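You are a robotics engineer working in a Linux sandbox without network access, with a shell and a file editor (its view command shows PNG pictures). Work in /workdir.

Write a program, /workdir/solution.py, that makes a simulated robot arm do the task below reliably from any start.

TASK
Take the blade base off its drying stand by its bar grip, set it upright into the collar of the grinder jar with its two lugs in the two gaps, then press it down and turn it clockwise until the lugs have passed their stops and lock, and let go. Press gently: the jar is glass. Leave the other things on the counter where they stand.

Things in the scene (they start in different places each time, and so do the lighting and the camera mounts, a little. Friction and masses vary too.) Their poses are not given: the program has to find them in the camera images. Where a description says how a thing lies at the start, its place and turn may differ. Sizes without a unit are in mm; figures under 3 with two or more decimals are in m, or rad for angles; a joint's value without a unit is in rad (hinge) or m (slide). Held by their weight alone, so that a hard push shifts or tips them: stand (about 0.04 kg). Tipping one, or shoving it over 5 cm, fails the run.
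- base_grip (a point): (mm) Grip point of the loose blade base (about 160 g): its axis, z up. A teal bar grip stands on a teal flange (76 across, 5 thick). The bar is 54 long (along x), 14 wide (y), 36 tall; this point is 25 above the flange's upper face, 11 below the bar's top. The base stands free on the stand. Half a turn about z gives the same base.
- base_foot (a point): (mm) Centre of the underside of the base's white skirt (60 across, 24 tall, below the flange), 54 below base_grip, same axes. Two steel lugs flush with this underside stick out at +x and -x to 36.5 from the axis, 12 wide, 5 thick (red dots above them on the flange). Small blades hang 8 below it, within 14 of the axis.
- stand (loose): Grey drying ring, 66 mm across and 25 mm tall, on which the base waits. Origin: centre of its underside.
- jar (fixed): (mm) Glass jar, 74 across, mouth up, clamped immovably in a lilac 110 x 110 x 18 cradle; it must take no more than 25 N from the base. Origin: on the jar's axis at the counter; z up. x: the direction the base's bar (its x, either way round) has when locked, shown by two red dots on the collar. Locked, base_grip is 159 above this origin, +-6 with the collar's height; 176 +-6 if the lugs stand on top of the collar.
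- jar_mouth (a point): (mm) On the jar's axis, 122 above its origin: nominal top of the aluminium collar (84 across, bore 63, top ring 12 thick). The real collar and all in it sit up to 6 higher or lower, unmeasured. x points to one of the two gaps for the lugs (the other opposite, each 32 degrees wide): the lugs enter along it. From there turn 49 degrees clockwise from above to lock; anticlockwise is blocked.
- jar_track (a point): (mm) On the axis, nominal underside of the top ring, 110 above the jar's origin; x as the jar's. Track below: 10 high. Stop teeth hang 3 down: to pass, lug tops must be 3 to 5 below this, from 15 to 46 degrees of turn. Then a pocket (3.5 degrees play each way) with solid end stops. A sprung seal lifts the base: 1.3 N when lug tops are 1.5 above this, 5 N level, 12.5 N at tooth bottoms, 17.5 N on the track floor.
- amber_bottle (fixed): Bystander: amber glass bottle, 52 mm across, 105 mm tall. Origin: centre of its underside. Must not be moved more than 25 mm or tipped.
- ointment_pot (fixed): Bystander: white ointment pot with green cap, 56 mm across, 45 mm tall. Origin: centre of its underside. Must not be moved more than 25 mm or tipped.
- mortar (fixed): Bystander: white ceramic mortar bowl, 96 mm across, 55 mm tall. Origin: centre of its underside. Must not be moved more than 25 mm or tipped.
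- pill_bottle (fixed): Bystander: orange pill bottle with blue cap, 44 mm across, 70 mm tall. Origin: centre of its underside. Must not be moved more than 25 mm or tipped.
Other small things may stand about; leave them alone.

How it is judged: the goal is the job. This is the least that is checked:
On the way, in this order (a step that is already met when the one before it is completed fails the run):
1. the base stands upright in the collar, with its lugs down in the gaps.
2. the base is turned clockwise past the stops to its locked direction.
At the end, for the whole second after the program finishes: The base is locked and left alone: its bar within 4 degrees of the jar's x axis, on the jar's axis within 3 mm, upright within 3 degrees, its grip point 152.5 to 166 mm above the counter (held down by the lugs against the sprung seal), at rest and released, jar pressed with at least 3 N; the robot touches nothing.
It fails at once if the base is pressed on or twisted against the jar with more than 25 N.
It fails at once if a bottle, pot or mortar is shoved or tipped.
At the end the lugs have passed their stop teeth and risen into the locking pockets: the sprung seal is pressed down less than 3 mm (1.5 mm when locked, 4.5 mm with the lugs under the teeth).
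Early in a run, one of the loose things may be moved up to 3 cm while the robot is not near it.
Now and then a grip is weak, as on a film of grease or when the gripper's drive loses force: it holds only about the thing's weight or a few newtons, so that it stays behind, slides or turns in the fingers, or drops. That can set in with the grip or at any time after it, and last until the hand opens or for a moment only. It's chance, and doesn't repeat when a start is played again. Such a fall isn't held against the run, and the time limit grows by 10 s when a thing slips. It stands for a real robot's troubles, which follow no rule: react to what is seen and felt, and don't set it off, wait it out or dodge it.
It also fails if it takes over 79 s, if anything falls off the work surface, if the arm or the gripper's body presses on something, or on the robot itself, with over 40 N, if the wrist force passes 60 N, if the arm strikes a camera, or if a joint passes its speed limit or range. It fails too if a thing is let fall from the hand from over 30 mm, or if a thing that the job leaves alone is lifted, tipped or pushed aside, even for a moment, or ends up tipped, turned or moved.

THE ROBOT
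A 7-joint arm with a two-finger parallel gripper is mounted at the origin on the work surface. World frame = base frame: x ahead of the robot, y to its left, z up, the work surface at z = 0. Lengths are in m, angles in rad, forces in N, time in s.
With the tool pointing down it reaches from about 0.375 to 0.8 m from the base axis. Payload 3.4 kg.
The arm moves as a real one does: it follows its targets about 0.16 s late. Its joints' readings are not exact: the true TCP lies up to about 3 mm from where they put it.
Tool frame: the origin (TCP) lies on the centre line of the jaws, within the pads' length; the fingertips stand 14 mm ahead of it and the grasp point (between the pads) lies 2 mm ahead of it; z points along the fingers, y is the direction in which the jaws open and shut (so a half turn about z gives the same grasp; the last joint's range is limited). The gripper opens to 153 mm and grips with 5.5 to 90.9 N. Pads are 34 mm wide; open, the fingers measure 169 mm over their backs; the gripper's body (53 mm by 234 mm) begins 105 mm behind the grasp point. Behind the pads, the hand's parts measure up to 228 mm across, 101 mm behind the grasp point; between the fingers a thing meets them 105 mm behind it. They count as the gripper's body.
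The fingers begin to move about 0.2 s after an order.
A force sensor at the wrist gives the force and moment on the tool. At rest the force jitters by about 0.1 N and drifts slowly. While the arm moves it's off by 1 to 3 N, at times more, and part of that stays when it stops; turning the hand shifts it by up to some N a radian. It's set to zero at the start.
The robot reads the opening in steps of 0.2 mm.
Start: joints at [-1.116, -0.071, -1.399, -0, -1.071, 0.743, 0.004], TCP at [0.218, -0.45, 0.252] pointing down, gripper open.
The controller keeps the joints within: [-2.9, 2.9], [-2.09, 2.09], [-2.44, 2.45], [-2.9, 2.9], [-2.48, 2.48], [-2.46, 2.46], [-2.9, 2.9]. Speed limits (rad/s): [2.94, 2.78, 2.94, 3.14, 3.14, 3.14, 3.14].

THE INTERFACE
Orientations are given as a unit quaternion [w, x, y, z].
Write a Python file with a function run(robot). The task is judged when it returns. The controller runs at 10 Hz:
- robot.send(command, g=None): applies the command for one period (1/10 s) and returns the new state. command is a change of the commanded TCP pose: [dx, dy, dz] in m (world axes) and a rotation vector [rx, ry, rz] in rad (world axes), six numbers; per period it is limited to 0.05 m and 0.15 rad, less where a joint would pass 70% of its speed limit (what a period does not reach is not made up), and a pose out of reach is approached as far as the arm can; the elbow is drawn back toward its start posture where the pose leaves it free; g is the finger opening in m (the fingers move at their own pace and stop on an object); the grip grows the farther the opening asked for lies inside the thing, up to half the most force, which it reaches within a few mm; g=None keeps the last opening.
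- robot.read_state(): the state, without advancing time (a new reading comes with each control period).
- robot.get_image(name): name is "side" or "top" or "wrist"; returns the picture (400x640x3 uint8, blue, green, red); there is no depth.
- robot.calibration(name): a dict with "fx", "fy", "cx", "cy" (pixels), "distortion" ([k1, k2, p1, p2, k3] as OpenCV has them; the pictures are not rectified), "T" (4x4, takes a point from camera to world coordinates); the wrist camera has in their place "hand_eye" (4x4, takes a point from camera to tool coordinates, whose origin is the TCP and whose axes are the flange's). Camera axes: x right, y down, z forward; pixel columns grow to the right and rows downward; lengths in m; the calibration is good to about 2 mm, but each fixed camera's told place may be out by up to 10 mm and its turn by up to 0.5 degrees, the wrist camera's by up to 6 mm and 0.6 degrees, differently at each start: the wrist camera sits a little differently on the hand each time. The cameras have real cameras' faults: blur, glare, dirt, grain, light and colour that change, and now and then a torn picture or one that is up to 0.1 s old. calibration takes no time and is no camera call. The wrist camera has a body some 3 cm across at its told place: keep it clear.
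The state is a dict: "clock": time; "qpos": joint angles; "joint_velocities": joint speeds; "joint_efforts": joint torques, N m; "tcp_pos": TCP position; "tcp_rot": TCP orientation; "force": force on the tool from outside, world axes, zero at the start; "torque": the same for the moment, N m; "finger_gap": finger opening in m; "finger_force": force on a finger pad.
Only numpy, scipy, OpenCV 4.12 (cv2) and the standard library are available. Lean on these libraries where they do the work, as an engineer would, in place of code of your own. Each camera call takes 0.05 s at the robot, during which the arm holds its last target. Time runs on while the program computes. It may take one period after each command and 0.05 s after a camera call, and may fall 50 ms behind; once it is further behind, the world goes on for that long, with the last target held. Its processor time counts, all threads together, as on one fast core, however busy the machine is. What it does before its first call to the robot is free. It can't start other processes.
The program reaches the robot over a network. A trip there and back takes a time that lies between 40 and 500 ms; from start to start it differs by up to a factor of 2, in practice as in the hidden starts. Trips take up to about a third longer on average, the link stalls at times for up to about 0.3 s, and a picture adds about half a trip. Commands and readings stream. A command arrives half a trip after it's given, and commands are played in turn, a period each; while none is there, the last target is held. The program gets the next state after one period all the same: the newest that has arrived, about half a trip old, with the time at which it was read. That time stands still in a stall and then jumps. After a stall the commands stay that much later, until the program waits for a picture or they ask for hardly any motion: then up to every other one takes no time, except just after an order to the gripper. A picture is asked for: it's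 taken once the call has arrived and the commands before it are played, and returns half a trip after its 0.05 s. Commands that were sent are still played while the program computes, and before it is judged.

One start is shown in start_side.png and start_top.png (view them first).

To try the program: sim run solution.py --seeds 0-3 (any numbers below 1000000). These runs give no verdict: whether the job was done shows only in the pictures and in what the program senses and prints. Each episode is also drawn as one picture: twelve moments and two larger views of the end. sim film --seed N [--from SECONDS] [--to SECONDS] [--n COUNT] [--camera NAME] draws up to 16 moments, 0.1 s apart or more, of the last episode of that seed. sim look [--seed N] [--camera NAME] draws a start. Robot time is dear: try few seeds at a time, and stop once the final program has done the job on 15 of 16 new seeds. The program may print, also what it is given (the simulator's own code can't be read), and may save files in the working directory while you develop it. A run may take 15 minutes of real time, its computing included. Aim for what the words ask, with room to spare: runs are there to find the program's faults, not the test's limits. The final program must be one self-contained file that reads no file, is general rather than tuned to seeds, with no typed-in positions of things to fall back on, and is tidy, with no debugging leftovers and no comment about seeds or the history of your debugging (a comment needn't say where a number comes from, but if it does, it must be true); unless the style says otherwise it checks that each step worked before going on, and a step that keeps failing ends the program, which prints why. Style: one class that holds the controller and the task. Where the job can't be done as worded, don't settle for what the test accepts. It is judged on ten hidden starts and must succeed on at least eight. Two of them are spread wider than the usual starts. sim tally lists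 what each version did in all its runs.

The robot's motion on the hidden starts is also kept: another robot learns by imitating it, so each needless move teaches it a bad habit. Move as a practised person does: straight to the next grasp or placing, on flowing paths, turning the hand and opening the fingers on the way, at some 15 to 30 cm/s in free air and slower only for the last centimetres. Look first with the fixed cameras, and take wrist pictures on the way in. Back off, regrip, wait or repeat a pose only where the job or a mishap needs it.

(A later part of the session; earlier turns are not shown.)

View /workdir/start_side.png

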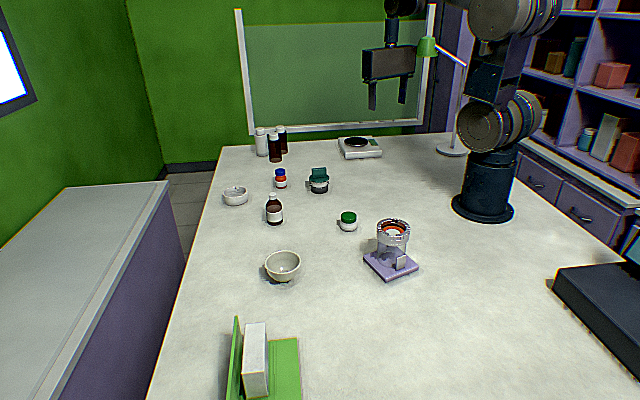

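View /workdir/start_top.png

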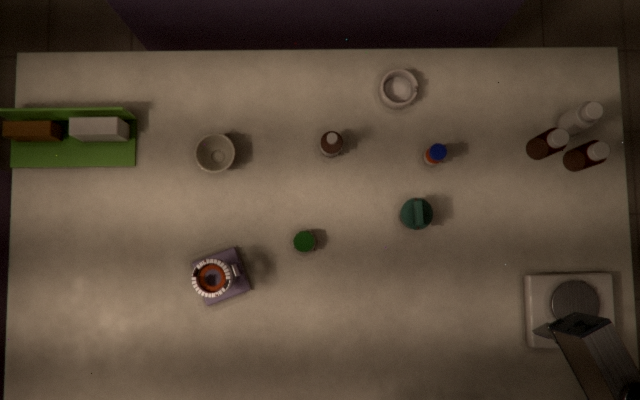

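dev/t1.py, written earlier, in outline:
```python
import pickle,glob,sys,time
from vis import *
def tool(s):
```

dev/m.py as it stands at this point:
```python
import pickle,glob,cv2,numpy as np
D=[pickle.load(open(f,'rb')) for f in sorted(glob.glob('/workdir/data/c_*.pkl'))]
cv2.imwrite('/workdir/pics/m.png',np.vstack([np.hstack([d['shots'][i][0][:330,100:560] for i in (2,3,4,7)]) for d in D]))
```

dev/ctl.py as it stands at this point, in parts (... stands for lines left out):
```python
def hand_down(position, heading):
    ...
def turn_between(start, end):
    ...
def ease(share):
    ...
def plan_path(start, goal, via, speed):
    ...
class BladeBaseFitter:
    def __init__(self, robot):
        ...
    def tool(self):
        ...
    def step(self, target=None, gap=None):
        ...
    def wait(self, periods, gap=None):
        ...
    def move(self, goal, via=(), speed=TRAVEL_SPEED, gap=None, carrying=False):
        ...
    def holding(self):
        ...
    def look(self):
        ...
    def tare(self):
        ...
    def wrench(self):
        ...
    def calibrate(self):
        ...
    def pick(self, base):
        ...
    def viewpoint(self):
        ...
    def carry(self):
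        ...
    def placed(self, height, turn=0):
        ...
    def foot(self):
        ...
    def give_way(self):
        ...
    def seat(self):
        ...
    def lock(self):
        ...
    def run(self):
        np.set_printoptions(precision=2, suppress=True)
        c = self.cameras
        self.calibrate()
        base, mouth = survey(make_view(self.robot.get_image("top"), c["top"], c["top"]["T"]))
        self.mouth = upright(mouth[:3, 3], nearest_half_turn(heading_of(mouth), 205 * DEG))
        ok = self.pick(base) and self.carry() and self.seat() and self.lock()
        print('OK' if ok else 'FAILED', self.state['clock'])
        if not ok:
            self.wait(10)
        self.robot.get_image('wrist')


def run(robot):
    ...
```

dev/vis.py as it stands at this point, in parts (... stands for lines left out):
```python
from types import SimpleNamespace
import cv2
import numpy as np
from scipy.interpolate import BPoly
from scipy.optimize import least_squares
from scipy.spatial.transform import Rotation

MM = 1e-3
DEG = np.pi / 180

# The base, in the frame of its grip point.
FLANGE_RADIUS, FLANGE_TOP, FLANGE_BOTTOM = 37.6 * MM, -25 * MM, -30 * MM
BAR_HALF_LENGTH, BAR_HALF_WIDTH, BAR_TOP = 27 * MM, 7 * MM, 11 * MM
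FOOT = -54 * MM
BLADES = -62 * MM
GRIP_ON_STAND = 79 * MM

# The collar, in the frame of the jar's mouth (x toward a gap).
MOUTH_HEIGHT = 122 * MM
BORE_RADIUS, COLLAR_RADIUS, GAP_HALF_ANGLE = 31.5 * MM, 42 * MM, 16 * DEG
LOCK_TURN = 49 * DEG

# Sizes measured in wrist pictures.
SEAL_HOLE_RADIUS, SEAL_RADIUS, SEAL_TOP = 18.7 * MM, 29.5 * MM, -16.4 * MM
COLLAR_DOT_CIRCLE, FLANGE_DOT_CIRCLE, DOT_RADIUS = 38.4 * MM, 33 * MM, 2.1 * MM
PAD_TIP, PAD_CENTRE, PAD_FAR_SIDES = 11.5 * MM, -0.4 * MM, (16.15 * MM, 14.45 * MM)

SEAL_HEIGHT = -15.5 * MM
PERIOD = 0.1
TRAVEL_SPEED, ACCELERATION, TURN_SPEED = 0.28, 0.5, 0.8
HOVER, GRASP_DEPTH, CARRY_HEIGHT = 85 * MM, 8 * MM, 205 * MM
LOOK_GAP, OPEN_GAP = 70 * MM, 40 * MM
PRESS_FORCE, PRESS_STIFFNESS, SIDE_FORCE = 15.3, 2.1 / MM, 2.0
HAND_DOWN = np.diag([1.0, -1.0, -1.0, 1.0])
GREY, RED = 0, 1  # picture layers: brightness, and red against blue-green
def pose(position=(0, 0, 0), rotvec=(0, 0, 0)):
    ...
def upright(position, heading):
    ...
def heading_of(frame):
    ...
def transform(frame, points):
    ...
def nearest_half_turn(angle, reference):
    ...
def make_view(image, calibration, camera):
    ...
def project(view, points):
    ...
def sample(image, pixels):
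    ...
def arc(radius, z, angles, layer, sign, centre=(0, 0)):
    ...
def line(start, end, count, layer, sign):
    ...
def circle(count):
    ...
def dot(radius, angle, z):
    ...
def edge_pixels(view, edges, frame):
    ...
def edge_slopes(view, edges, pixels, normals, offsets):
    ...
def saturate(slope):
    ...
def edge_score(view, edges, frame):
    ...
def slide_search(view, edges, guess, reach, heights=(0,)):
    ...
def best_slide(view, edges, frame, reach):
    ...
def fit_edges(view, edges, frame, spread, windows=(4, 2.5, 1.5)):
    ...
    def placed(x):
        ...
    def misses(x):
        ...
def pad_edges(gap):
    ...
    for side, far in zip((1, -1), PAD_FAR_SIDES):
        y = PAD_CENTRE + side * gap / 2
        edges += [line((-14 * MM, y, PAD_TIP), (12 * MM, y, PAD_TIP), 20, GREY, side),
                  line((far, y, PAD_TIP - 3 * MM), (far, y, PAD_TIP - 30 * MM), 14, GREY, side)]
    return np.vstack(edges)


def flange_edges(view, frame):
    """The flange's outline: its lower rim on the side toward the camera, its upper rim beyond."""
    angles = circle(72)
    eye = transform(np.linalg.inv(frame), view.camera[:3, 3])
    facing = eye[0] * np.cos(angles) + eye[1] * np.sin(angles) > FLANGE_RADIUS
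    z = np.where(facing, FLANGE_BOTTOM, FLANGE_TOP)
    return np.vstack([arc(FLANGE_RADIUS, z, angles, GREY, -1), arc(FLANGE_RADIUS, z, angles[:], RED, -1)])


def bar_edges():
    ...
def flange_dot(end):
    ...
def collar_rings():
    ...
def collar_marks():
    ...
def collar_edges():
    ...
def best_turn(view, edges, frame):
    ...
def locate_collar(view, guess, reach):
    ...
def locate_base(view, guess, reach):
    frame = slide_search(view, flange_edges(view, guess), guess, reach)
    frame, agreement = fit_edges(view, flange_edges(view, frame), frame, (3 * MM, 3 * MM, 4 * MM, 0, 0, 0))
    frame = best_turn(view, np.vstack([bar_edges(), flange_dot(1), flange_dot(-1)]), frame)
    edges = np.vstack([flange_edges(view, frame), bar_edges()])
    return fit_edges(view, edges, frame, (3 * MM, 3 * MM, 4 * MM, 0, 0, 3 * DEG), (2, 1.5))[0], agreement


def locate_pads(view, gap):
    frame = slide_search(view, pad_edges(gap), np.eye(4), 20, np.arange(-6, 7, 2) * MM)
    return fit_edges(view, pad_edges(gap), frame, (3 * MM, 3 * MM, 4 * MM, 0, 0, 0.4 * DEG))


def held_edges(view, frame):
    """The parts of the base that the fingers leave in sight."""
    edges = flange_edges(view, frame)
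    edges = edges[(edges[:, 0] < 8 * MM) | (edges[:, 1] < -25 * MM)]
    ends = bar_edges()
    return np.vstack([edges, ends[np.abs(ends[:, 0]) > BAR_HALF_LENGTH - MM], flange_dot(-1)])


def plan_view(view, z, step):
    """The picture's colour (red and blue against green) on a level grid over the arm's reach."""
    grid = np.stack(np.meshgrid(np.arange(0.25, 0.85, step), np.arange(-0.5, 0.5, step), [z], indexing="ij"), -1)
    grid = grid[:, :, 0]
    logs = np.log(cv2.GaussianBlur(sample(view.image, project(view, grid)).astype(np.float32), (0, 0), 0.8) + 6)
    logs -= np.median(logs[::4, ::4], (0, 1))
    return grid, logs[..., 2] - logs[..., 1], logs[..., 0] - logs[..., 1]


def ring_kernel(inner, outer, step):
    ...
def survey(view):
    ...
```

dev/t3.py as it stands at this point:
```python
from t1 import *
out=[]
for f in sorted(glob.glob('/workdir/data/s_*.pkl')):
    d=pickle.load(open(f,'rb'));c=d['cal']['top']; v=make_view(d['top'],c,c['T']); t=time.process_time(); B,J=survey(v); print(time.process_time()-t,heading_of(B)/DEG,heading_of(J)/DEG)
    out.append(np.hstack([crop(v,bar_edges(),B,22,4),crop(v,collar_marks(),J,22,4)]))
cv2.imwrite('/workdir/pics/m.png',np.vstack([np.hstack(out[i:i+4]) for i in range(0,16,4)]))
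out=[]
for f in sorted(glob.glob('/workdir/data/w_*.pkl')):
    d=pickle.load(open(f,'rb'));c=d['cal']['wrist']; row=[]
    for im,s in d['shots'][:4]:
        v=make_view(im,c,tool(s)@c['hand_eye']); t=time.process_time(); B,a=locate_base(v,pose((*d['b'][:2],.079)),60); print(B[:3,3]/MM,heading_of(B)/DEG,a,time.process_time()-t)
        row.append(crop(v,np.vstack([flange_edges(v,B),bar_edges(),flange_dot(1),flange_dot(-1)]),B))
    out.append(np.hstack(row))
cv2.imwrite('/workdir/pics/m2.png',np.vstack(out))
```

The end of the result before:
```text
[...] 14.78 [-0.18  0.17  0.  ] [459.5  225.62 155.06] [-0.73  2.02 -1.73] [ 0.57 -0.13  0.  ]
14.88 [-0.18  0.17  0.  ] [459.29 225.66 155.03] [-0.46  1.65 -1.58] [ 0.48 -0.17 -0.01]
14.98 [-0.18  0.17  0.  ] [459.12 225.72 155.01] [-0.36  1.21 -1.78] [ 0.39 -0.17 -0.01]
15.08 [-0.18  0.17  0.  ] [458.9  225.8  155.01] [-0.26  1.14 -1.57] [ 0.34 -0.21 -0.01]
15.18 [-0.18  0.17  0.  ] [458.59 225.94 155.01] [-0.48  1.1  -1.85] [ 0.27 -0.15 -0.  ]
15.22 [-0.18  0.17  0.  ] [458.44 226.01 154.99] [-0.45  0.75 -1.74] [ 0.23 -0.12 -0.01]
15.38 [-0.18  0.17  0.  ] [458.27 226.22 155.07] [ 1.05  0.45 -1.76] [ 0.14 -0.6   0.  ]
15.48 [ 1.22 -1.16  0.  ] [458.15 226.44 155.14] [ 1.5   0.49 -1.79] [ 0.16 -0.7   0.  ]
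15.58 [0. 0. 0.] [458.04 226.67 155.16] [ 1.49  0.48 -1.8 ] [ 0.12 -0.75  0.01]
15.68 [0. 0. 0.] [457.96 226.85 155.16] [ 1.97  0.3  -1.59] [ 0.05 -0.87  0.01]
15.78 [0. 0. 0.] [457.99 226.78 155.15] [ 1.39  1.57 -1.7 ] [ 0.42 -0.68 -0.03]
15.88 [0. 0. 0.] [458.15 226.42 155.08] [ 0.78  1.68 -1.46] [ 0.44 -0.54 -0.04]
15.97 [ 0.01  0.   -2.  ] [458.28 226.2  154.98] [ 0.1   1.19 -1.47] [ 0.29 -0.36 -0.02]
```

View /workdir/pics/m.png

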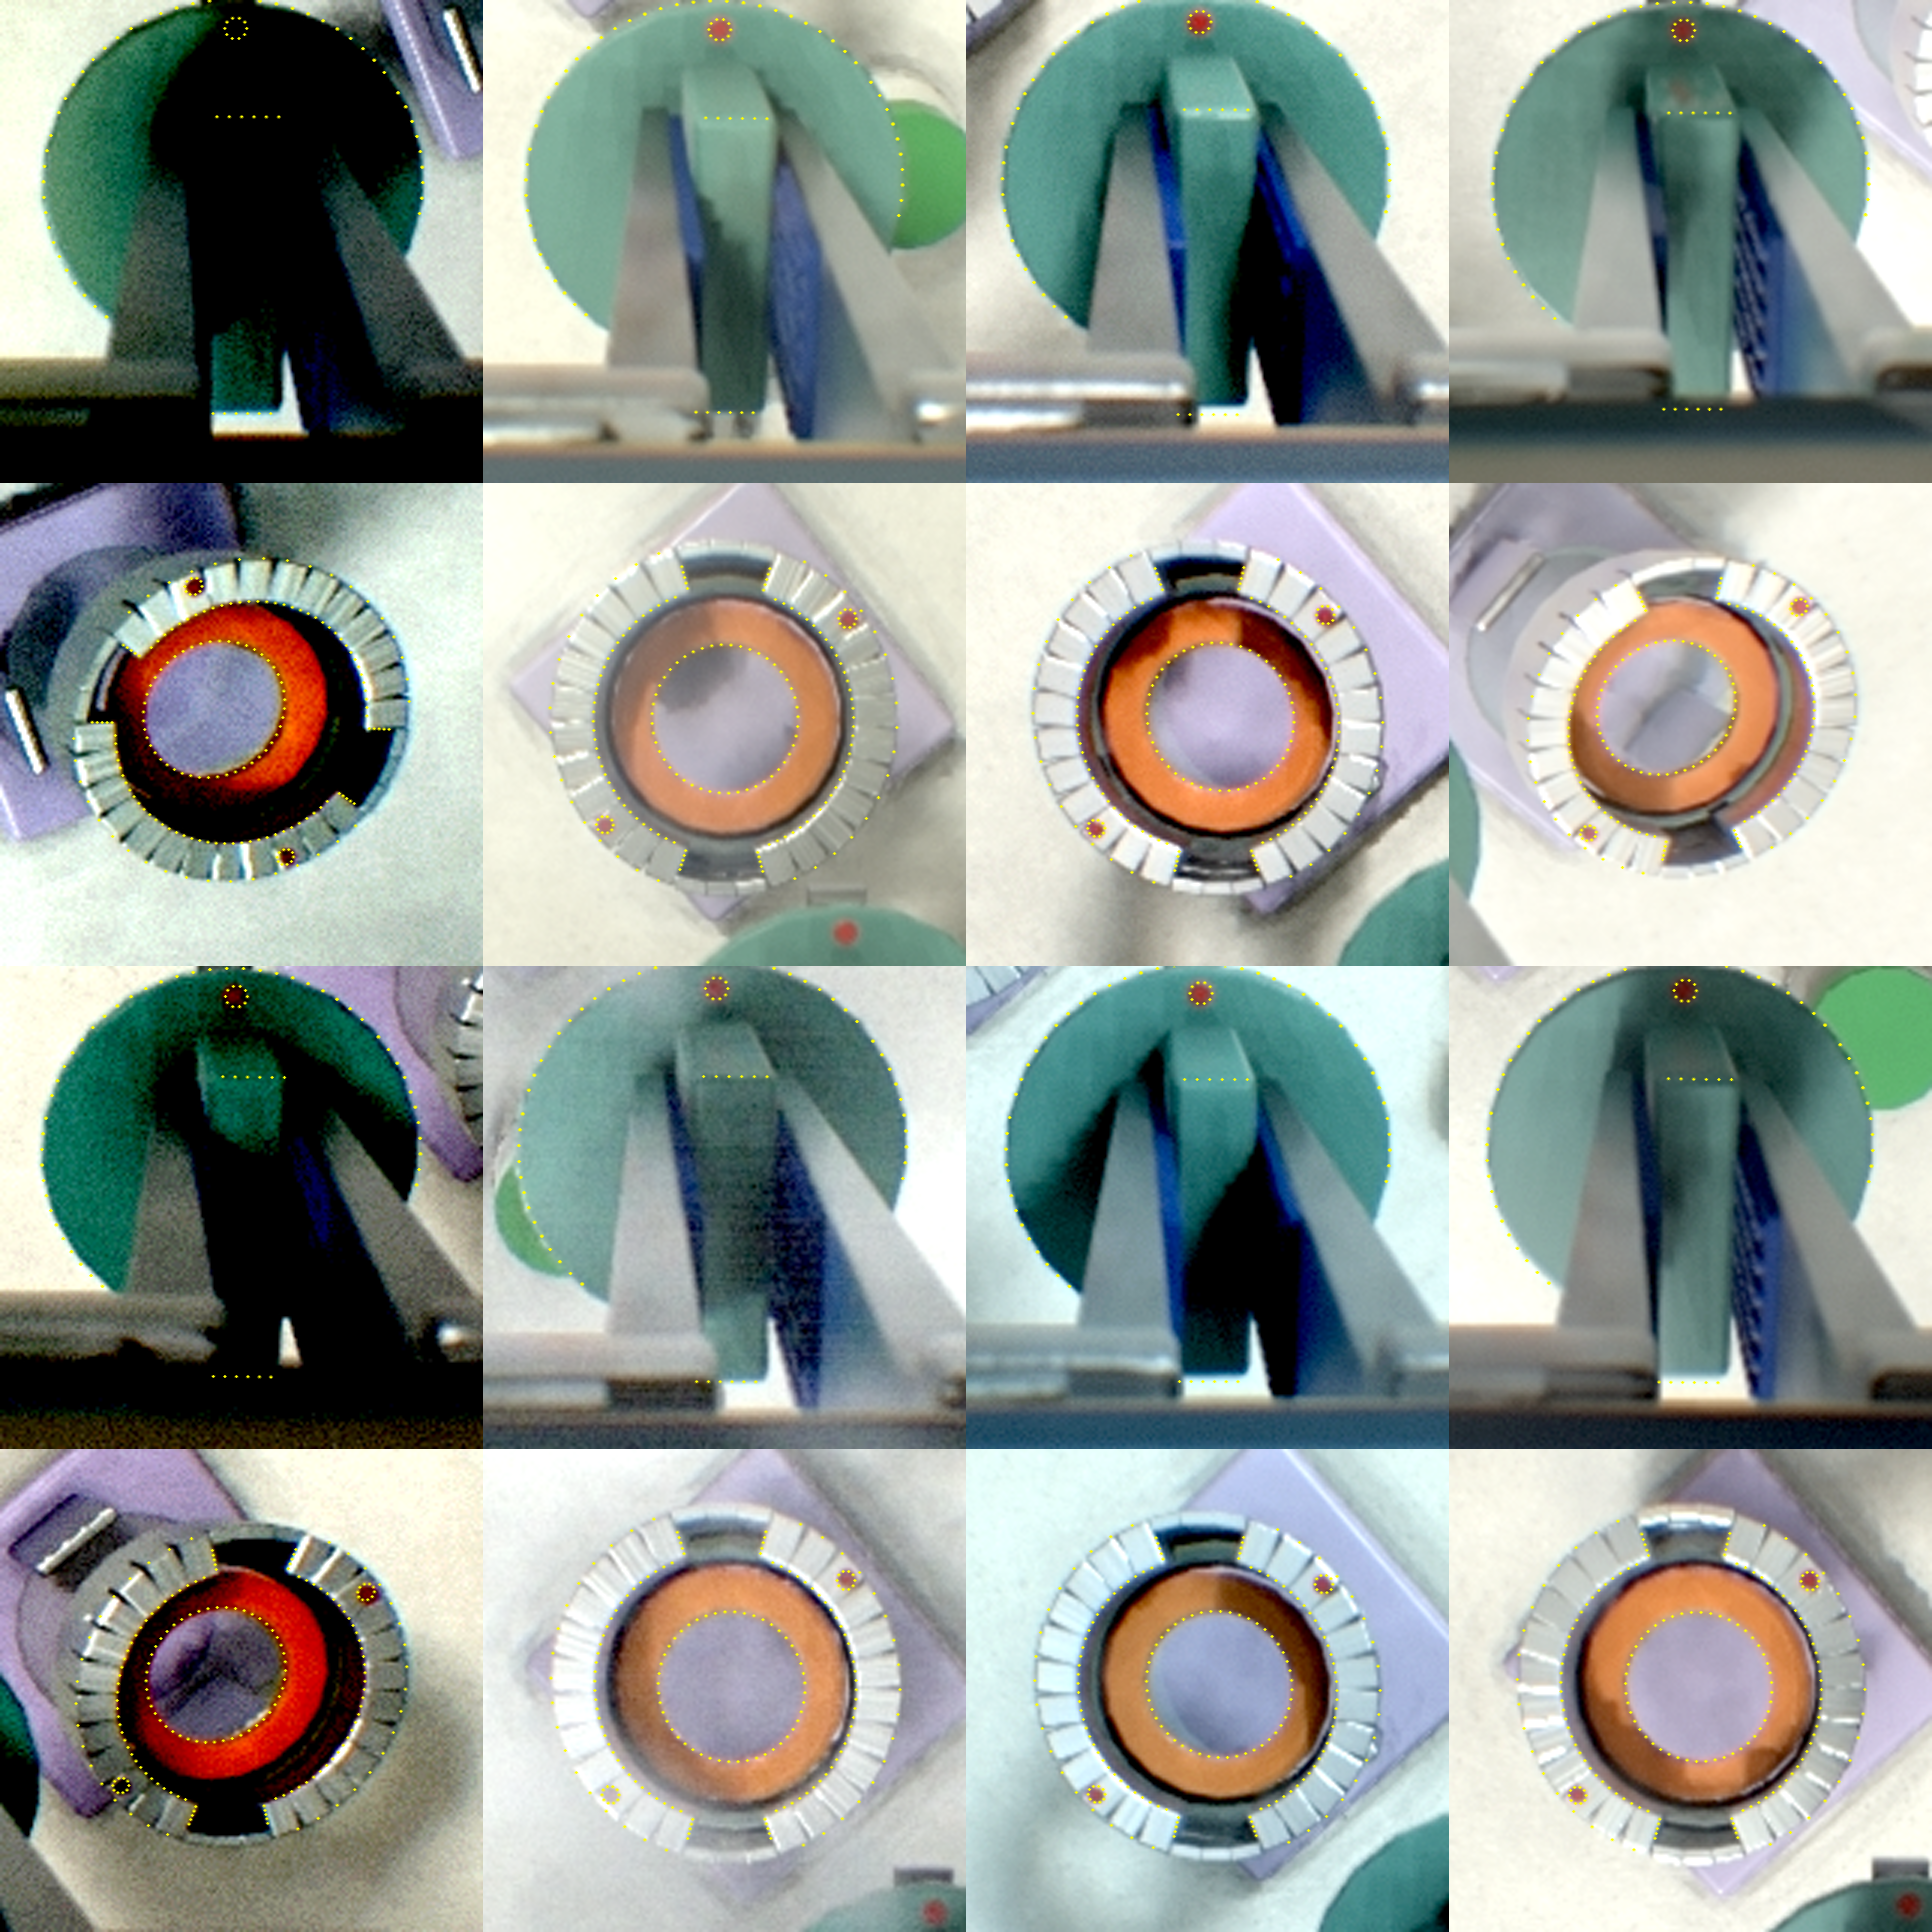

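```bash
cd /workdir/dev; cat > t7.py <<'E'
from t1 import *
import vis
keys=[411610,426696,439095,413349,423746,448893,407285,445604,433942]
D=[pickle.load(open('/workdir/data/r_%d.pkl'%k,'rb')) for k in keys]
cen=np.array([[.39,.22],[np.nan]*2,[-.19,-.11],[-.76,.24],[.07,.86],[.29,.41],[np.nan]*2,[-.34,-.22],[np.nan]*2])
fe=vis.flange_edges
for gam,lay in ((1,None),(1,0),(1,1),(1.5,None),(2.2,None),(2.2,0),(2.2,1)):
  vis.flange_edges=lambda v,f:(lambda e:e if lay is None else e[e[:,6]==lay])(fe(v,f))
  def mv(im,c,T):
    im=im.astype(np.float32); m=np.median(im); return make_view(m*(im/m)**gam,c,T)
  R=[]
  for d in D:
    c=d['cal']['wrist']; sh=d['shots']
    F,a=locate_pads(mv(sh[0][1],c,c['hand_eye']),.153); H=np.linalg.inv(F)@c['hand_eye']
    B,J=survey(make_view(sh[1][1],d['cal']['top'],d['cal']['top']['T']))
    B,a=locate_base(mv(sh[2][1],c,tool(sh[2][2])@H),B,60)
    L=[s for _,_,s in d['log']]; s=[s for s in L if s['finger_force']>20][0]; Tg=tool(s); e=transform(np.linalg.inv(Tg),B[:3,3])
    T=tool(sh[3][2]); v=mv(sh[3][1],c,T@H); G=T@pose(e*(1,0,1))@HAND_DOWN
    ed=held_edges(v,G); ed=ed[ed[:,2]<0]
    Hd,a=fit_edges(v,ed,G,(3*MM,1*MM,3*MM,0,0,0)); h=(np.linalg.inv(T)@Hd)[:3,3]; J,a=locate_collar(v,J,35)
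    z0=sh[3][2]['force'][2]
    i=np.argmax([(s['force'][2]-z0>4) and s['clock']>sh[3][2]['clock'] for s in L]); zs=L[i]['tcp_pos'][2]+(L[i]['force'][2]-z0-1.3)/2.4*MM
    mouth_true=zs+15.5*MM-54*MM+(.079-Tg[2,3])
    R.append([F[2,3],B[2,3],h[0]-e[0],h[2]-e[2],J[2,3]-mouth_true,zs+15.5*MM-54*MM-h[2]-J[2,3]])
  R=np.array(R)/MM; print(gam,lay); 
  for n,r in zip(('padz','basez','dx','dz','mouth-true79','contact(inhand)'),R.T): print('  %16s'%n,r,'mean %.2f sd %.2f'%(r.mean(),r.std()))
E
python3 t7.py; python3 - <<'E'
from t1 import *
for k in (426696,448893):
  d=pickle.load(open('/workdir/data/r_%d.pkl'%k,'rb'))
  print([(round(s['clock'],1),round(s['finger_force']),round(s['finger_gap']/MM,1)) for c,g,s in d['log'] if g is None or g==0][::2][5:])
E
```

```text
1 None
              padz [-0.1   1.05 -2.13  4.83  3.27 -3.91 -1.13 -0.85 -1.19] mean -0.02 sd 2.55
             basez [77.36 75.96 78.53 77.41 80.78 75.73 78.25 76.12 77.74] mean 77.54 sd 1.49
                dx [0.96 0.66 0.18 0.45 0.89 0.04 0.05 0.11 0.27] mean 0.40 sd 0.34
                dz [-1.07 -0.28 -0.56 -0.96  0.29 -0.32  0.38 -1.71 -0.87] mean -0.57 sd 0.63
      mouth-true79 [ 0.46 -0.81 -0.42 -2.36  0.11 -1.45 -0.74 -0.79 -0.89] mean -0.77 sd 0.77
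   contact(inhand) [-1.04 -1.95  0.51  1.72  1.38 -1.5  -0.38 -0.38  0.51] mean -0.13 sd 1.19
1 0
              padz [-0.1   1.05 -2.13  4.83  3.27 -3.91 -1.13 -0.85 -1.19] mean -0.02 sd 2.55
             basez [76.7  75.73 77.68 76.38 79.   74.77 77.57 75.97 77.21] mean 76.78 sd 1.18
                dx [ 0.99  0.89  0.19  0.35  0.7  -0.15 -0.1   0.51  0.34] mean 0.41 sd 0.38
                dz [-0.19  0.31 -0.25 -1.22  0.32 -1.   -0.03 -0.89 -0.62] mean -0.40 sd 0.53
      mouth-true79 [ 0.46 -0.81 -0.42 -2.36  0.11 -1.45 -0.74 -0.79 -0.89] mean -0.77 sd 0.77
   contact(inhand) [-2.57 -2.76 -0.65  0.97 -0.42 -1.78 -0.65 -1.35 -0.28] mean -1.06 sd 1.12
1 1
              padz [-0.1   1.05 -2.13  4.83  3.27 -3.91 -1.13 -0.85 -1.19] mean -0.02 sd 2.55
             basez [74.8  78.07 78.41 79.87 83.67 79.51 78.75 77.58 79.44] mean 78.90 sd 2.21
                dx [-2.75  0.61  0.03  0.5   0.9   0.05 -0.63 -0.18  0.09] mean -0.15 sd 1.01
                dz [-6.39  1.1  -1.57 -0.26  1.13  0.01 -3.23 -1.89 -1.02] mean -1.35 sd 2.23
      mouth-true79 [ 0.46 -0.81 -0.42 -2.36  0.11 -1.45 -0.74 -0.79 -0.89] mean -0.77 sd 0.77
   contact(inhand) [ 1.73 -1.21  1.4   3.48  3.43  1.95  3.73  1.25  2.35] mean 2.01 sd 1.44
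1.5 None
              padz [ 0.25  1.27 -1.84  5.11  3.53 -3.61 -0.82 -0.7  -0.94] mean 0.25 sd 2.54
             basez [77.81 76.76 79.73 78.58 83.23 75.94 78.55 76.96 78.98] mean 78.51 sd 2.01
                dx [ 0.64  0.93 -0.04  0.63  1.73 -0.1  -0.09  0.27  0.4 ] mean 0.49 sd 0.56
                dz [-1.68  0.67 -2.04 -0.07  3.65 -0.86  0.32 -1.79  0.46] mean -0.15 sd 1.66
      mouth-true79 [ 2.23 -0.22  0.61 -1.49  1.79 -0.76  0.12 -0.17 -0.37] mean 0.19 sd 1.12
   contact(inhand) [-1.73 -2.7   2.15  1.14 -1.22 -1.43 -0.89 -0.07 -0.11] mean -0.54 sd 1.41
2.2 None
              padz [ 0.52  1.54 -1.55  5.39  3.83 -3.33 -0.5  -0.5  -0.66] mean 0.53 sd 2.54
             basez [78.83 77.58 79.83 78.81 84.17 76.1  79.59 77.48 80.38] mean 79.20 sd 2.16
                dx [ 0.78  1.08 -0.36  0.51  1.78 -0.34 -0.1   0.25  0.28] mean 0.43 sd 0.66
                dz [ 0.34  1.24 -3.09 -0.47  3.94 -1.5   0.54 -1.83 -0.88] mean -0.19 sd 1.92
      mouth-true79 [ 3.13  0.75  3.6  -0.08  2.46  0.15  1.62  0.69  0.33] mean 1.41 sd 1.28
   contact(inhand) [-3.64 -3.42  0.32  0.36 -1.24 -1.55 -1.58 -0.38  1.92] mean -1.02 sd 1.70
2.2 0
              padz [ 0.52  1.54 -1.55  5.39  3.83 -3.33 -0.5  -0.5  -0.66] mean 0.53 sd 2.54
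             basez [78.98 77.07 79.43 77.72 81.02 76.03 79.61 76.97 78.25] mean 78.34 sd 1.48
                dx [ 0.84  0.83  0.19  0.15  0.64 -0.05 -0.14  0.31  0.32] mean 0.34 sd 0.34
                dz [ 0.61  0.62  0.32 -1.23  0.87  0.05  0.58 -0.71 -0.43] mean 0.08 sd 0.68
      mouth-true79 [ 3.13  0.75  3.6  -0.08  2.46  0.15  1.62  0.69  0.33] mean 1.41 sd 1.28
   contact(inhand) [-3.76 -3.31 -3.5   0.03 -1.32 -3.17 -1.59 -2.02 -0.66] mean -2.14 sd 1.28
2.2 1
              padz [ 0.52  1.54 -1.55  5.39  3.83 -3.33 -0.5  -0.5  -0.66] mean 0.53 sd 2.54
             basez [75.88 84.72 88.86 87.49 91.22 87.78 81.83 86.12 87.  ] mean 85.66 sd 4.24
                dx [-3.13  1.52  0.86  0.4   0.84  0.73 -2.67  0.71  1.26] mean 0.06 sd 1.61
                dz [-8.99  4.77  4.48  3.23  5.03  6.19 -5.01  3.17  3.37] mean 1.80 sd 4.89
      mouth-true79 [ 3.13  0.75  3.6  -0.08  2.46  0.15  1.62  0.69  0.33] mean 1.41 sd 1.28
   contact(inhand) [2.74 0.2  1.77 5.33 4.73 2.43 6.22 3.26 4.29] mean 3.44 sd 1.78
[(5.2, 45, 13.9), (5.4, 45, 13.9), (5.6, 45, 13.9), (5.8, 45, 13.9), (6.0, 45, 13.9), (6.2, 45, 13.9), (6.4, 45, 13.9), (6.6, 45, 13.9), (6.8, 45, 13.9), (7.0, 45, 13.9), (7.4, 45, 13.9), (7.6, 45, 13.9), (7.8, 45, 13.9), (8.0, 45, 13.9), (8.2, 45, 13.9), (8.4, 45, 13.9), (8.6, 45, 13.9), (8.8, 45, 13.9), (9.0, 45, 13.9), (9.2, 45, 13.9), (9.4, 45, 13.9), (9.6, 45, 13.9), (9.8, 45, 13.9), (10.0, 45, 13.9), (10.2, 45, 13.9), (10.4, 45, 13.9), (10.6, 45, 13.9), (10.8, 45, 13.9), (11.0, 45, 13.9), (11.2, 45, 13.9), (11.4, 45, 13.9), (11.6, 45, 13.9), (11.8, 45, 13.9), (12.0, 45, 13.9), (12.2, 45, 13.9), (12.4, 45, 13.9), (12.6, 45, 13.9), (12.8, 45, 13.9), (13.0, 45, 13.9), (13.2, 45, 13.9), (13.4, 45, 13.9), (13.6, 45, 13.9), (13.8, 45, 13.9), (14.0, 45, 13.9), (14.2, 45, 13.9), (14.4, 45, 13.9), (14.6, 45, 13.9), (14.8, 45, 13.9), (15.0, 45, 13.9), (15.2, 45, 13.9), (15.4, 45, 13.9), (15.6, 45, 13.9), (15.8, 45, 13.9), (16.0, 45, 13.9), (16.2, 45, 13.9), (16.4, 45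, 13.9), (16.6, 45, 13.9), (16.8, 45, 13.9), (17.0, 45, 13.9), (17.2, 45, 13.9), (17.4, 45, 13.9), (17.6, 45, 13.9), (17.8, 45, 13.9), (18.0, 45, 13.9), (18.2, 45, 13.9), (18.4, 45, 13.9), (18.6, 46, 13.9), (18.8, 47, 13.9), (19.0, 48, 13.9), (19.2, 48, 13.9), (19.4, 48, 13.9), (19.6, 49, 13.9), (19.8, 49, 13.9), (20.0, 49, 13.9), (20.2, 49, 13.9), (20.4, 49, 13.9), (20.6, 49, 13.9), (20.8, 49, 13.9), (21.0, 49, 13.9), (21.2, 49, 13.9), (21.4, 50, 13.9), (21.6, 50, 13.9), (21.8, 50, 13.9), (22.0, 50, 13.9), (22.2, 50, 13.9), (22.4, 50, 13.9), (22.6, 49, 13.9), (22.8, 49, 13.9), (23.4, 4, 39.1), (23.6, 2, 39.9), (23.8, 0, 39.9)]
[(5.1, 45, 13.9), (5.3, 45, 13.9), (5.5, 45, 13.9), (5.7, 45, 13.9), (5.9, 45, 13.9), (6.1, 45, 13.9), (6.3, 45, 13.9), (6.5, 45, 13.9), (6.7, 45, 13.9), (6.9, 45, 13.9), (7.1, 45, 13.9), (7.5, 45, 13.9), (7.7, 45, 13.9), (7.9, 45, 13.9), (8.1, 45, 13.9), (8.3, 45, 13.9), (8.5, 45, 13.9), (8.7, 45, 13.9), (8.9, 45, 13.9), (9.1, 45, 13.9), (9.3, 45, 13.9), (9.5, 45, 13.9), (9.7, 45, 13.9), (9.9, 45, 13.9), (10.1, 45, 13.9), (10.3, 45, 13.9), (10.5, 45, 13.9), (10.7, 45, 13.9), (10.9, 45, 13.9), (11.1, 45, 13.9), (11.3, 45, 13.9), (11.5, 45, 13.9), (11.7, 45, 13.9), (11.9, 45, 13.9), (12.1, 45, 13.9), (12.3, 45, 13.9), (12.5, 45, 13.9), (12.7, 45, 13.9), (12.9, 45, 13.9), (13.1, 45, 13.9), (13.3, 45, 13.9), (13.5, 45, 13.9), (13.7, 45, 13.9), (13.9, 45, 13.9), (14.1, 45, 13.9), (14.3, 45, 13.9), (14.5, 45, 13.9), (14.7, 45, 13.9), (14.9, 45, 13.9), (15.1, 45, 13.9), (15.3, 45, 13.9), (15.5, 45, 13.9), (15.7, 45, 13.9), (15.9, 45, 13.9), (16.1, 45, 13.9), (16.3, 45, 13.9), (16.5, 45, 13.9), (16.7, 45, 13.9), (16.9, 45, 13.9), (17.1, 45, 13.9), (17.3, 45, 13.9), (17.5, 45, 13.9), (17.7, 45, 13.9), (17.9, 45, 13.9), (18.1, 45, 13.9), (18.3, 45, 13.9), (18.5, 45, 13.9), (18.7, 45, 13.9), (18.9, 45, 13.9), (19.1, 45, 13.9), (19.3, 45, 13.9), (19.5, 45, 13.9), (19.7, 45, 13.9), (19.9, 45, 13.9), (20.1, 45, 13.9), (20.3, 45, 13.9), (20.5, 45, 13.9), (20.7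, 45, 13.9), (20.9, 45, 13.9), (21.1, 45, 13.9), (21.3, 45, 13.9), (21.5, 45, 13.9), (21.7, 45, 13.9), (21.9, 45, 13.9), (22.1, 45, 13.9), (22.3, 45, 13.9), (22.5, 45, 13.9), (23.1, 2, 35.4), (23.3, 2, 39.9), (23.5, 0, 39.9), (23.7, 0, 39.9)]
```

```bash
cd /workdir/dev; cat > drop.py <<'E'

def carry(self):
    above = np.r_[self.target[:2, 3], CARRY_HEIGHT]
    P=list(plan_path(self.target,self.viewpoint(),[above,above],TRAVEL_SPEED))
    u=(self.cameras['top']['T'][0,3]*1e5)%1; k=int(len(P)*(0.1+0.85*u)); print('drop at',k,len(P),self.state['tcp_pos'])
    for i,t in enumerate(P[:k+5]):
        self.step(t,0.018 if i==k else None)
    self.wait(6,0.07)
    for n in ('wrist','top','side'): self.robot.get_image(n)
    return False
BladeBaseFitter.carry=carry
E
cat vis.py ctl.py drop.py wrap.py | sed 's/data\/r_/data\/d_/; s/self.wait(10)/pass/' > x4.py; cd ..; sim run dev/x4.py --seeds 9-16 | grep -E "seed.*: |drop|key"; cd dev; python3 - <<'E'
from t1 import *
o=[]
for f in sorted(glob.glob('/workdir/data/d_*.pkl')):
    d=pickle.load(open(f,'rb')); sh=d['shots']; print(f,len(sh))
    if len(sh)<6: continue
    g=lambda im:(255*np.clip(im/np.percentile(im,95),0,1)**.8).astype(np.uint8)
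    o.append(np.hstack([cv2.resize(g(sh[3][1][:340]),(480,255)),cv2.resize(g(sh[5][1][120:310,200:450]),(335,255),interpolation=cv2.INTER_CUBIC)]))
while len(o)%2:o.append(o[0]*0)
cv2.imwrite('/workdir/pics/m.png',np.vstack([np.hstack(o[i:i+2]) for i in range(0,len(o),2)]))
E
```

View /workdir/pics/m.png

```text
seed 9: ran (8.83 s, 0.09 s of it while the program computed)
    drop at 11 20 [ 0.44 -0.15  0.07]
    key 426587
seed 10: ran (10.67 s, 0.09 s of it while the program computed)
    drop at 17 24 [0.51 0.22 0.07]
    key 450663
seed 11: ran (10.9 s, 0.08 s of it while the program computed)
    drop at 17 24 [0.4  0.27 0.07]
    key 418372
seed 12: ran (9.93 s, 0.09 s of it while the program computed)
    drop at 14 20 [ 0.54 -0.1   0.07]
    key 431225
seed 13: ran (10.95 s, 0.08 s of it while the program computed)
    drop at 15 24 [0.57 0.23 0.07]
    key 447888
seed 14: ran (9.11 s, 0.08 s of it while the program computed)
    drop at 9 18 [ 0.57 -0.24  0.07]
    key 444273
seed 15: ran (7.97 s, 0.08 s of it while the program computed)
    drop at 3 17 [ 0.47 -0.14  0.07]
    key 423322
seed 16: ran (9.57 s, 0.08 s of it while the program computed)
    drop at 7 20 [0.58 0.19 0.07]
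    key 421422
seed 9 drawn, picture: /workdir/pics/film_42_9.png
seed 10 drawn, picture: /workdir/pics/film_42_10.png
seed 11 drawn, picture: /workdir/pics/film_42_11.png
seed 12 drawn, picture: /workdir/pics/film_42_12.png
seed 13 drawn, picture: /workdir/pics/film_42_13.png
seed 14 drawn, picture: /workdir/pics/film_42_14.png
seed 15 drawn, picture: /workdir/pics/film_42_15.png
seed 16 drawn, picture: /workdir/pics/film_42_16.png
/workdir/data/d_418372.pkl 7
/workdir/data/d_421422.pkl 7
/workdir/data/d_423322.pkl 7
/workdir/data/d_426587.pkl 7
/workdir/data/d_431225.pkl 7
/workdir/data/d_444273.pkl 7
/workdir/data/d_447888.pkl 7
/workdir/data/d_450663.pkl 7
```

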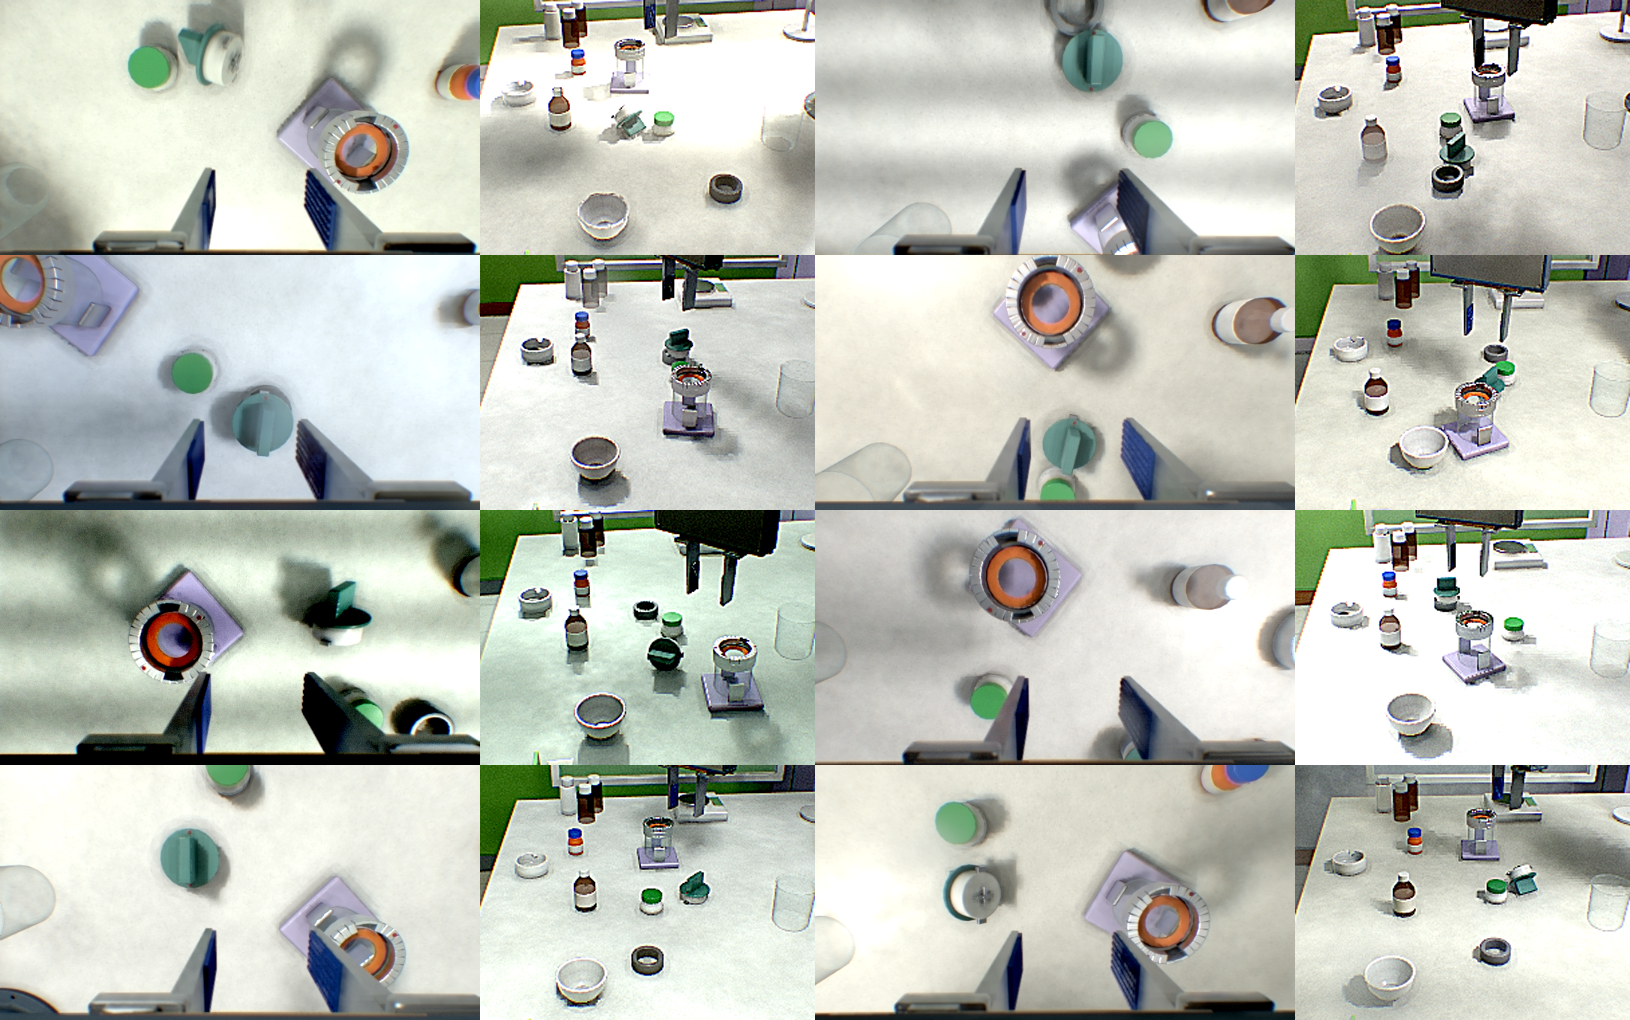

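```bash
cd /workdir/dev; cp vis.py vis_old.py; python3 - <<'E'
s=open('vis.py').read()
s=s.replace("FLANGE_BOTTOM = 37.6 *","FLANGE_BOTTOM = 37.45 *").replace("= 11.5 * MM, -0.4","= 10.7 * MM, -0.4")
s=s.replace("def flange_edges(view, frame):","def flange_edges(view, frame, layers=(GREY, RED)):")
s=s.replace("np.vstack([arc(FLANGE_RADIUS, z, angles, GREY, -1), arc(FLANGE_RADIUS, z, angles[:], RED, -1)])","np.vstack([arc(FLANGE_RADIUS, z, angles, layer, -1) for layer in layers])")
s=s.replace("edges = np.vstack([flange_edges(view, frame), bar_edges()])","edges = np.vstack([flange_edges(view, frame, [GREY]), bar_edges()])")
a=s.index("def held_edges"); b=s.index("def plan_view")
s=s[:a]+'''def held_edges(view, frame, layers=(GREY, RED)):
    """The parts of the base that the fingers leave in sight."""
    rim = flange_edges(view, frame, layers)
    rim = rim[((rim[:, 0] < 8 * MM) | (rim[:, 1] < -25 * MM))]
    lug = line((-36.5 * MM, -4.5 * MM, FOOT), (-36.5 * MM, 4.5 * MM, FOOT), 10, GREY, 0)
    return np.vstack([rim, lug, flange_dot(-1)])


'''+s[b:]
open('vis.py','w').write(s)
E
cat > t8.py <<'E'
from t1 import *
import vis_old as O
keys=[411610,426696,439095,413349,423746,448893,407285,445604]
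D=[pickle.load(open('/workdir/data/r_%d.pkl'%k,'rb')) for k in keys]
cen=np.array([[.39,.22],[1.6,0],[-.19,-.11],[-.76,.24],[.07,.86],[.29,.41],[.9,0],[-.34,-.22]])
old_hold=np.array([[1.62,-.13],[1.38,0],[1.12,-.05],[1.17,-.09],[.63,-.12],[.53,-.27],[.4,-.02],[.55,-.04]])
old_m=np.array([[530.87,-89.89],[580.89,167.78],[455.24,155.24],[474.49,-58.01],[558.14,-190.73],[512.96,145.67],[459.38,226.43],[406.34,155.48]])
R=[]
for d,ce,oh,om in zip(D,cen,old_hold,old_m):
    c=d['cal']['wrist']; sh=d['shots']
    F,a=locate_pads(make_view(sh[0][1],c,c['hand_eye']),.153); H=np.linalg.inv(F)@c['hand_eye']
    B,J=survey(make_view(sh[1][1],d['cal']['top'],d['cal']['top']['T']))
    v0=make_view(sh[2][1],c,tool(sh[2][2])@H); B,a=locate_base(v0,B,60)
    L=[s for _,_,s in d['log']]; s=[s for s in L if s['finger_force']>20][0]; Tg=tool(s)
    cam=v0.camera[:3,3]; sc=1+0.7*((.079-cam[2])/(B[2,3]-cam[2])-1); e=transform(np.linalg.inv(Tg),cam+sc*(B[:3,3]-cam))
    T=tool(sh[3][2]); v=make_view(sh[3][1],c,T@H); G=T@pose(e*(1,0,1))@HAND_DOWN
    J,a=locate_collar(v,J,35); ax=upright((0,0,0),nearest_half_turn(heading_of(J),205*DEG))[:2,:2]
    dm=(J[:2,3]/MM-om)@ax
    true_hold_x=oh[0]-ce[0]+dm[0]   # hold that would have centred it, given the new mouth
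    r=[B[2,3]/MM,e[0]/MM-true_hold_x]
    for p in (0,4):
        Hd,a=fit_edges(v,held_edges(v,G,[GREY]),G,(3*MM,1*MM,3*MM,0,p*DEG,0)); cam=v.camera[:3,3]
        h=np.linalg.inv(T)@Hd; f=transform(h,np.array((0,0,FOOT))); Hd[:3,3]=cam+sc*(Hd[:3,3]-cam); h2=np.linalg.inv(T)@Hd; f2=transform(h2,np.array((0,0,FOOT)))
        r+=[f[0]/MM-true_hold_x,f2[0]/MM-true_hold_x,(h2[2,3]-e[2])/MM]
    r+=[Rotation.from_matrix((HAND_DOWN@h)[:3,:3]).as_rotvec()[1]/DEG,a,ce[1]+oh[1]-dm[1]]
    R.append(r)
R=np.array(R)
for n,r in zip('basez hover inhand inhand_sc dz pitched pitched_sc dz pitch agree y'.split(),R.T): print('%12s'%n,r,'%.2f %.2f'%(r.mean(),r.std()))
# teal margins
for f in sorted(glob.glob('/workdir/data/s_*.pkl'))+sorted(glob.glob('/workdir/data/d_*.pkl')):
    d=pickle.load(open(f,'rb'));c=d['cal']['top']; im=d['top'] if 'top' in d else d['shots'][1][1]; v=make_view(im,c,c['T']); step=2*MM
    grid,red,blue=plan_view(v,.054,step); o=[]
    for teal in ((-red).clip(0, 0.3) * ((blue + 0.45) / 0.2).clip(0, 1) * ((0.35 - blue) / 0.2).clip(0, 1),(-red-np.abs(blue)).clip(0,.2)):
        m=cv2.filter2D(teal, -1, ring_kernel(0, 37 * MM, step) - ring_kernel(42 * MM, 52 * MM, step)); i,j=np.unravel_index(m.argmax(),m.shape); a=m.max(); m[max(i-25,0):i+25,max(j-25,0):j+25]=0; o+=[a,m.max()]
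    print(np.array(o),end=' ')
E
python3 t8.py
```

```text
       basez [78.74 77.78 79.78 78.41 81.12 76.86 79.75 77.83] 78.78 1.28
       hover [-0.01  0.38 -0.22 -1.17  0.14 -0.36  0.87 -1.17] -0.19 0.67
      inhand [ 1.1   1.74 -0.11 -0.68  0.58  0.02  0.77 -0.39] 0.38 0.76
   inhand_sc [ 1.05  1.48  0.05 -0.79  0.98 -0.41  0.92 -0.63] 0.33 0.82
          dz [ 0.08  1.29  0.03 -0.71  0.33 -0.22  0.37 -0.37] 0.10 0.56
     pitched [ 1.51  3.44  2.04  0.35  1.05  0.9   1.27 -0.18] 1.30 1.03
  pitched_sc [ 1.45  3.19  2.2   0.23  1.45  0.47  1.42 -0.42] 1.25 1.07
          dz [ 0.11  2.06  0.03 -0.7   0.43 -0.04  0.47 -0.52] 0.23 0.79
       pitch [-0.9  -2.52 -4.28 -1.97 -1.18 -1.61 -1.07 -0.57] -1.76 1.12
       agree [0.76 0.66 0.85 0.91 0.9  0.79 0.96 0.96] 0.85 0.10
           y [-0.05  0.01 -0.21  0.14  0.7   0.16 -0.02 -0.22] 0.06 0.27
[0.29 0.08 0.2  0.06] [0.21 0.13 0.17 0.09] [0.28 0.04 0.19 0.06] [0.27 0.03 0.18 0.05] [0.28 0.04 0.19 0.05] [0.23 0.02 0.15 0.01] [0.28 0.03 0.19 0.05] [0.22 0.02 0.12 0.03] [0.26 0.04 0.18 0.03] [0.28 0.03 0.19 0.02] [0.27 0.04 0.19 0.03] [0.27 0.02 0.18 0.02] [0.19 0.03 0.12 0.02] [0.24 0.02 0.15 0.04] [0.25 0.03 0.18 0.02] [0.27 0.05 0.19 0.08] [0.2  0.13 0.17 0.09] [0.28 0.02 0.19 0.02] [0.24 0.02 0.15 0.01] [0.27 0.04 0.19 0.08] [0.27 0.03 0.18 0.05] [0.28 0.03 0.19 0.04] [0.27 0.03 0.19 0.06] [0.28 0.03 0.19 0.06]
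```

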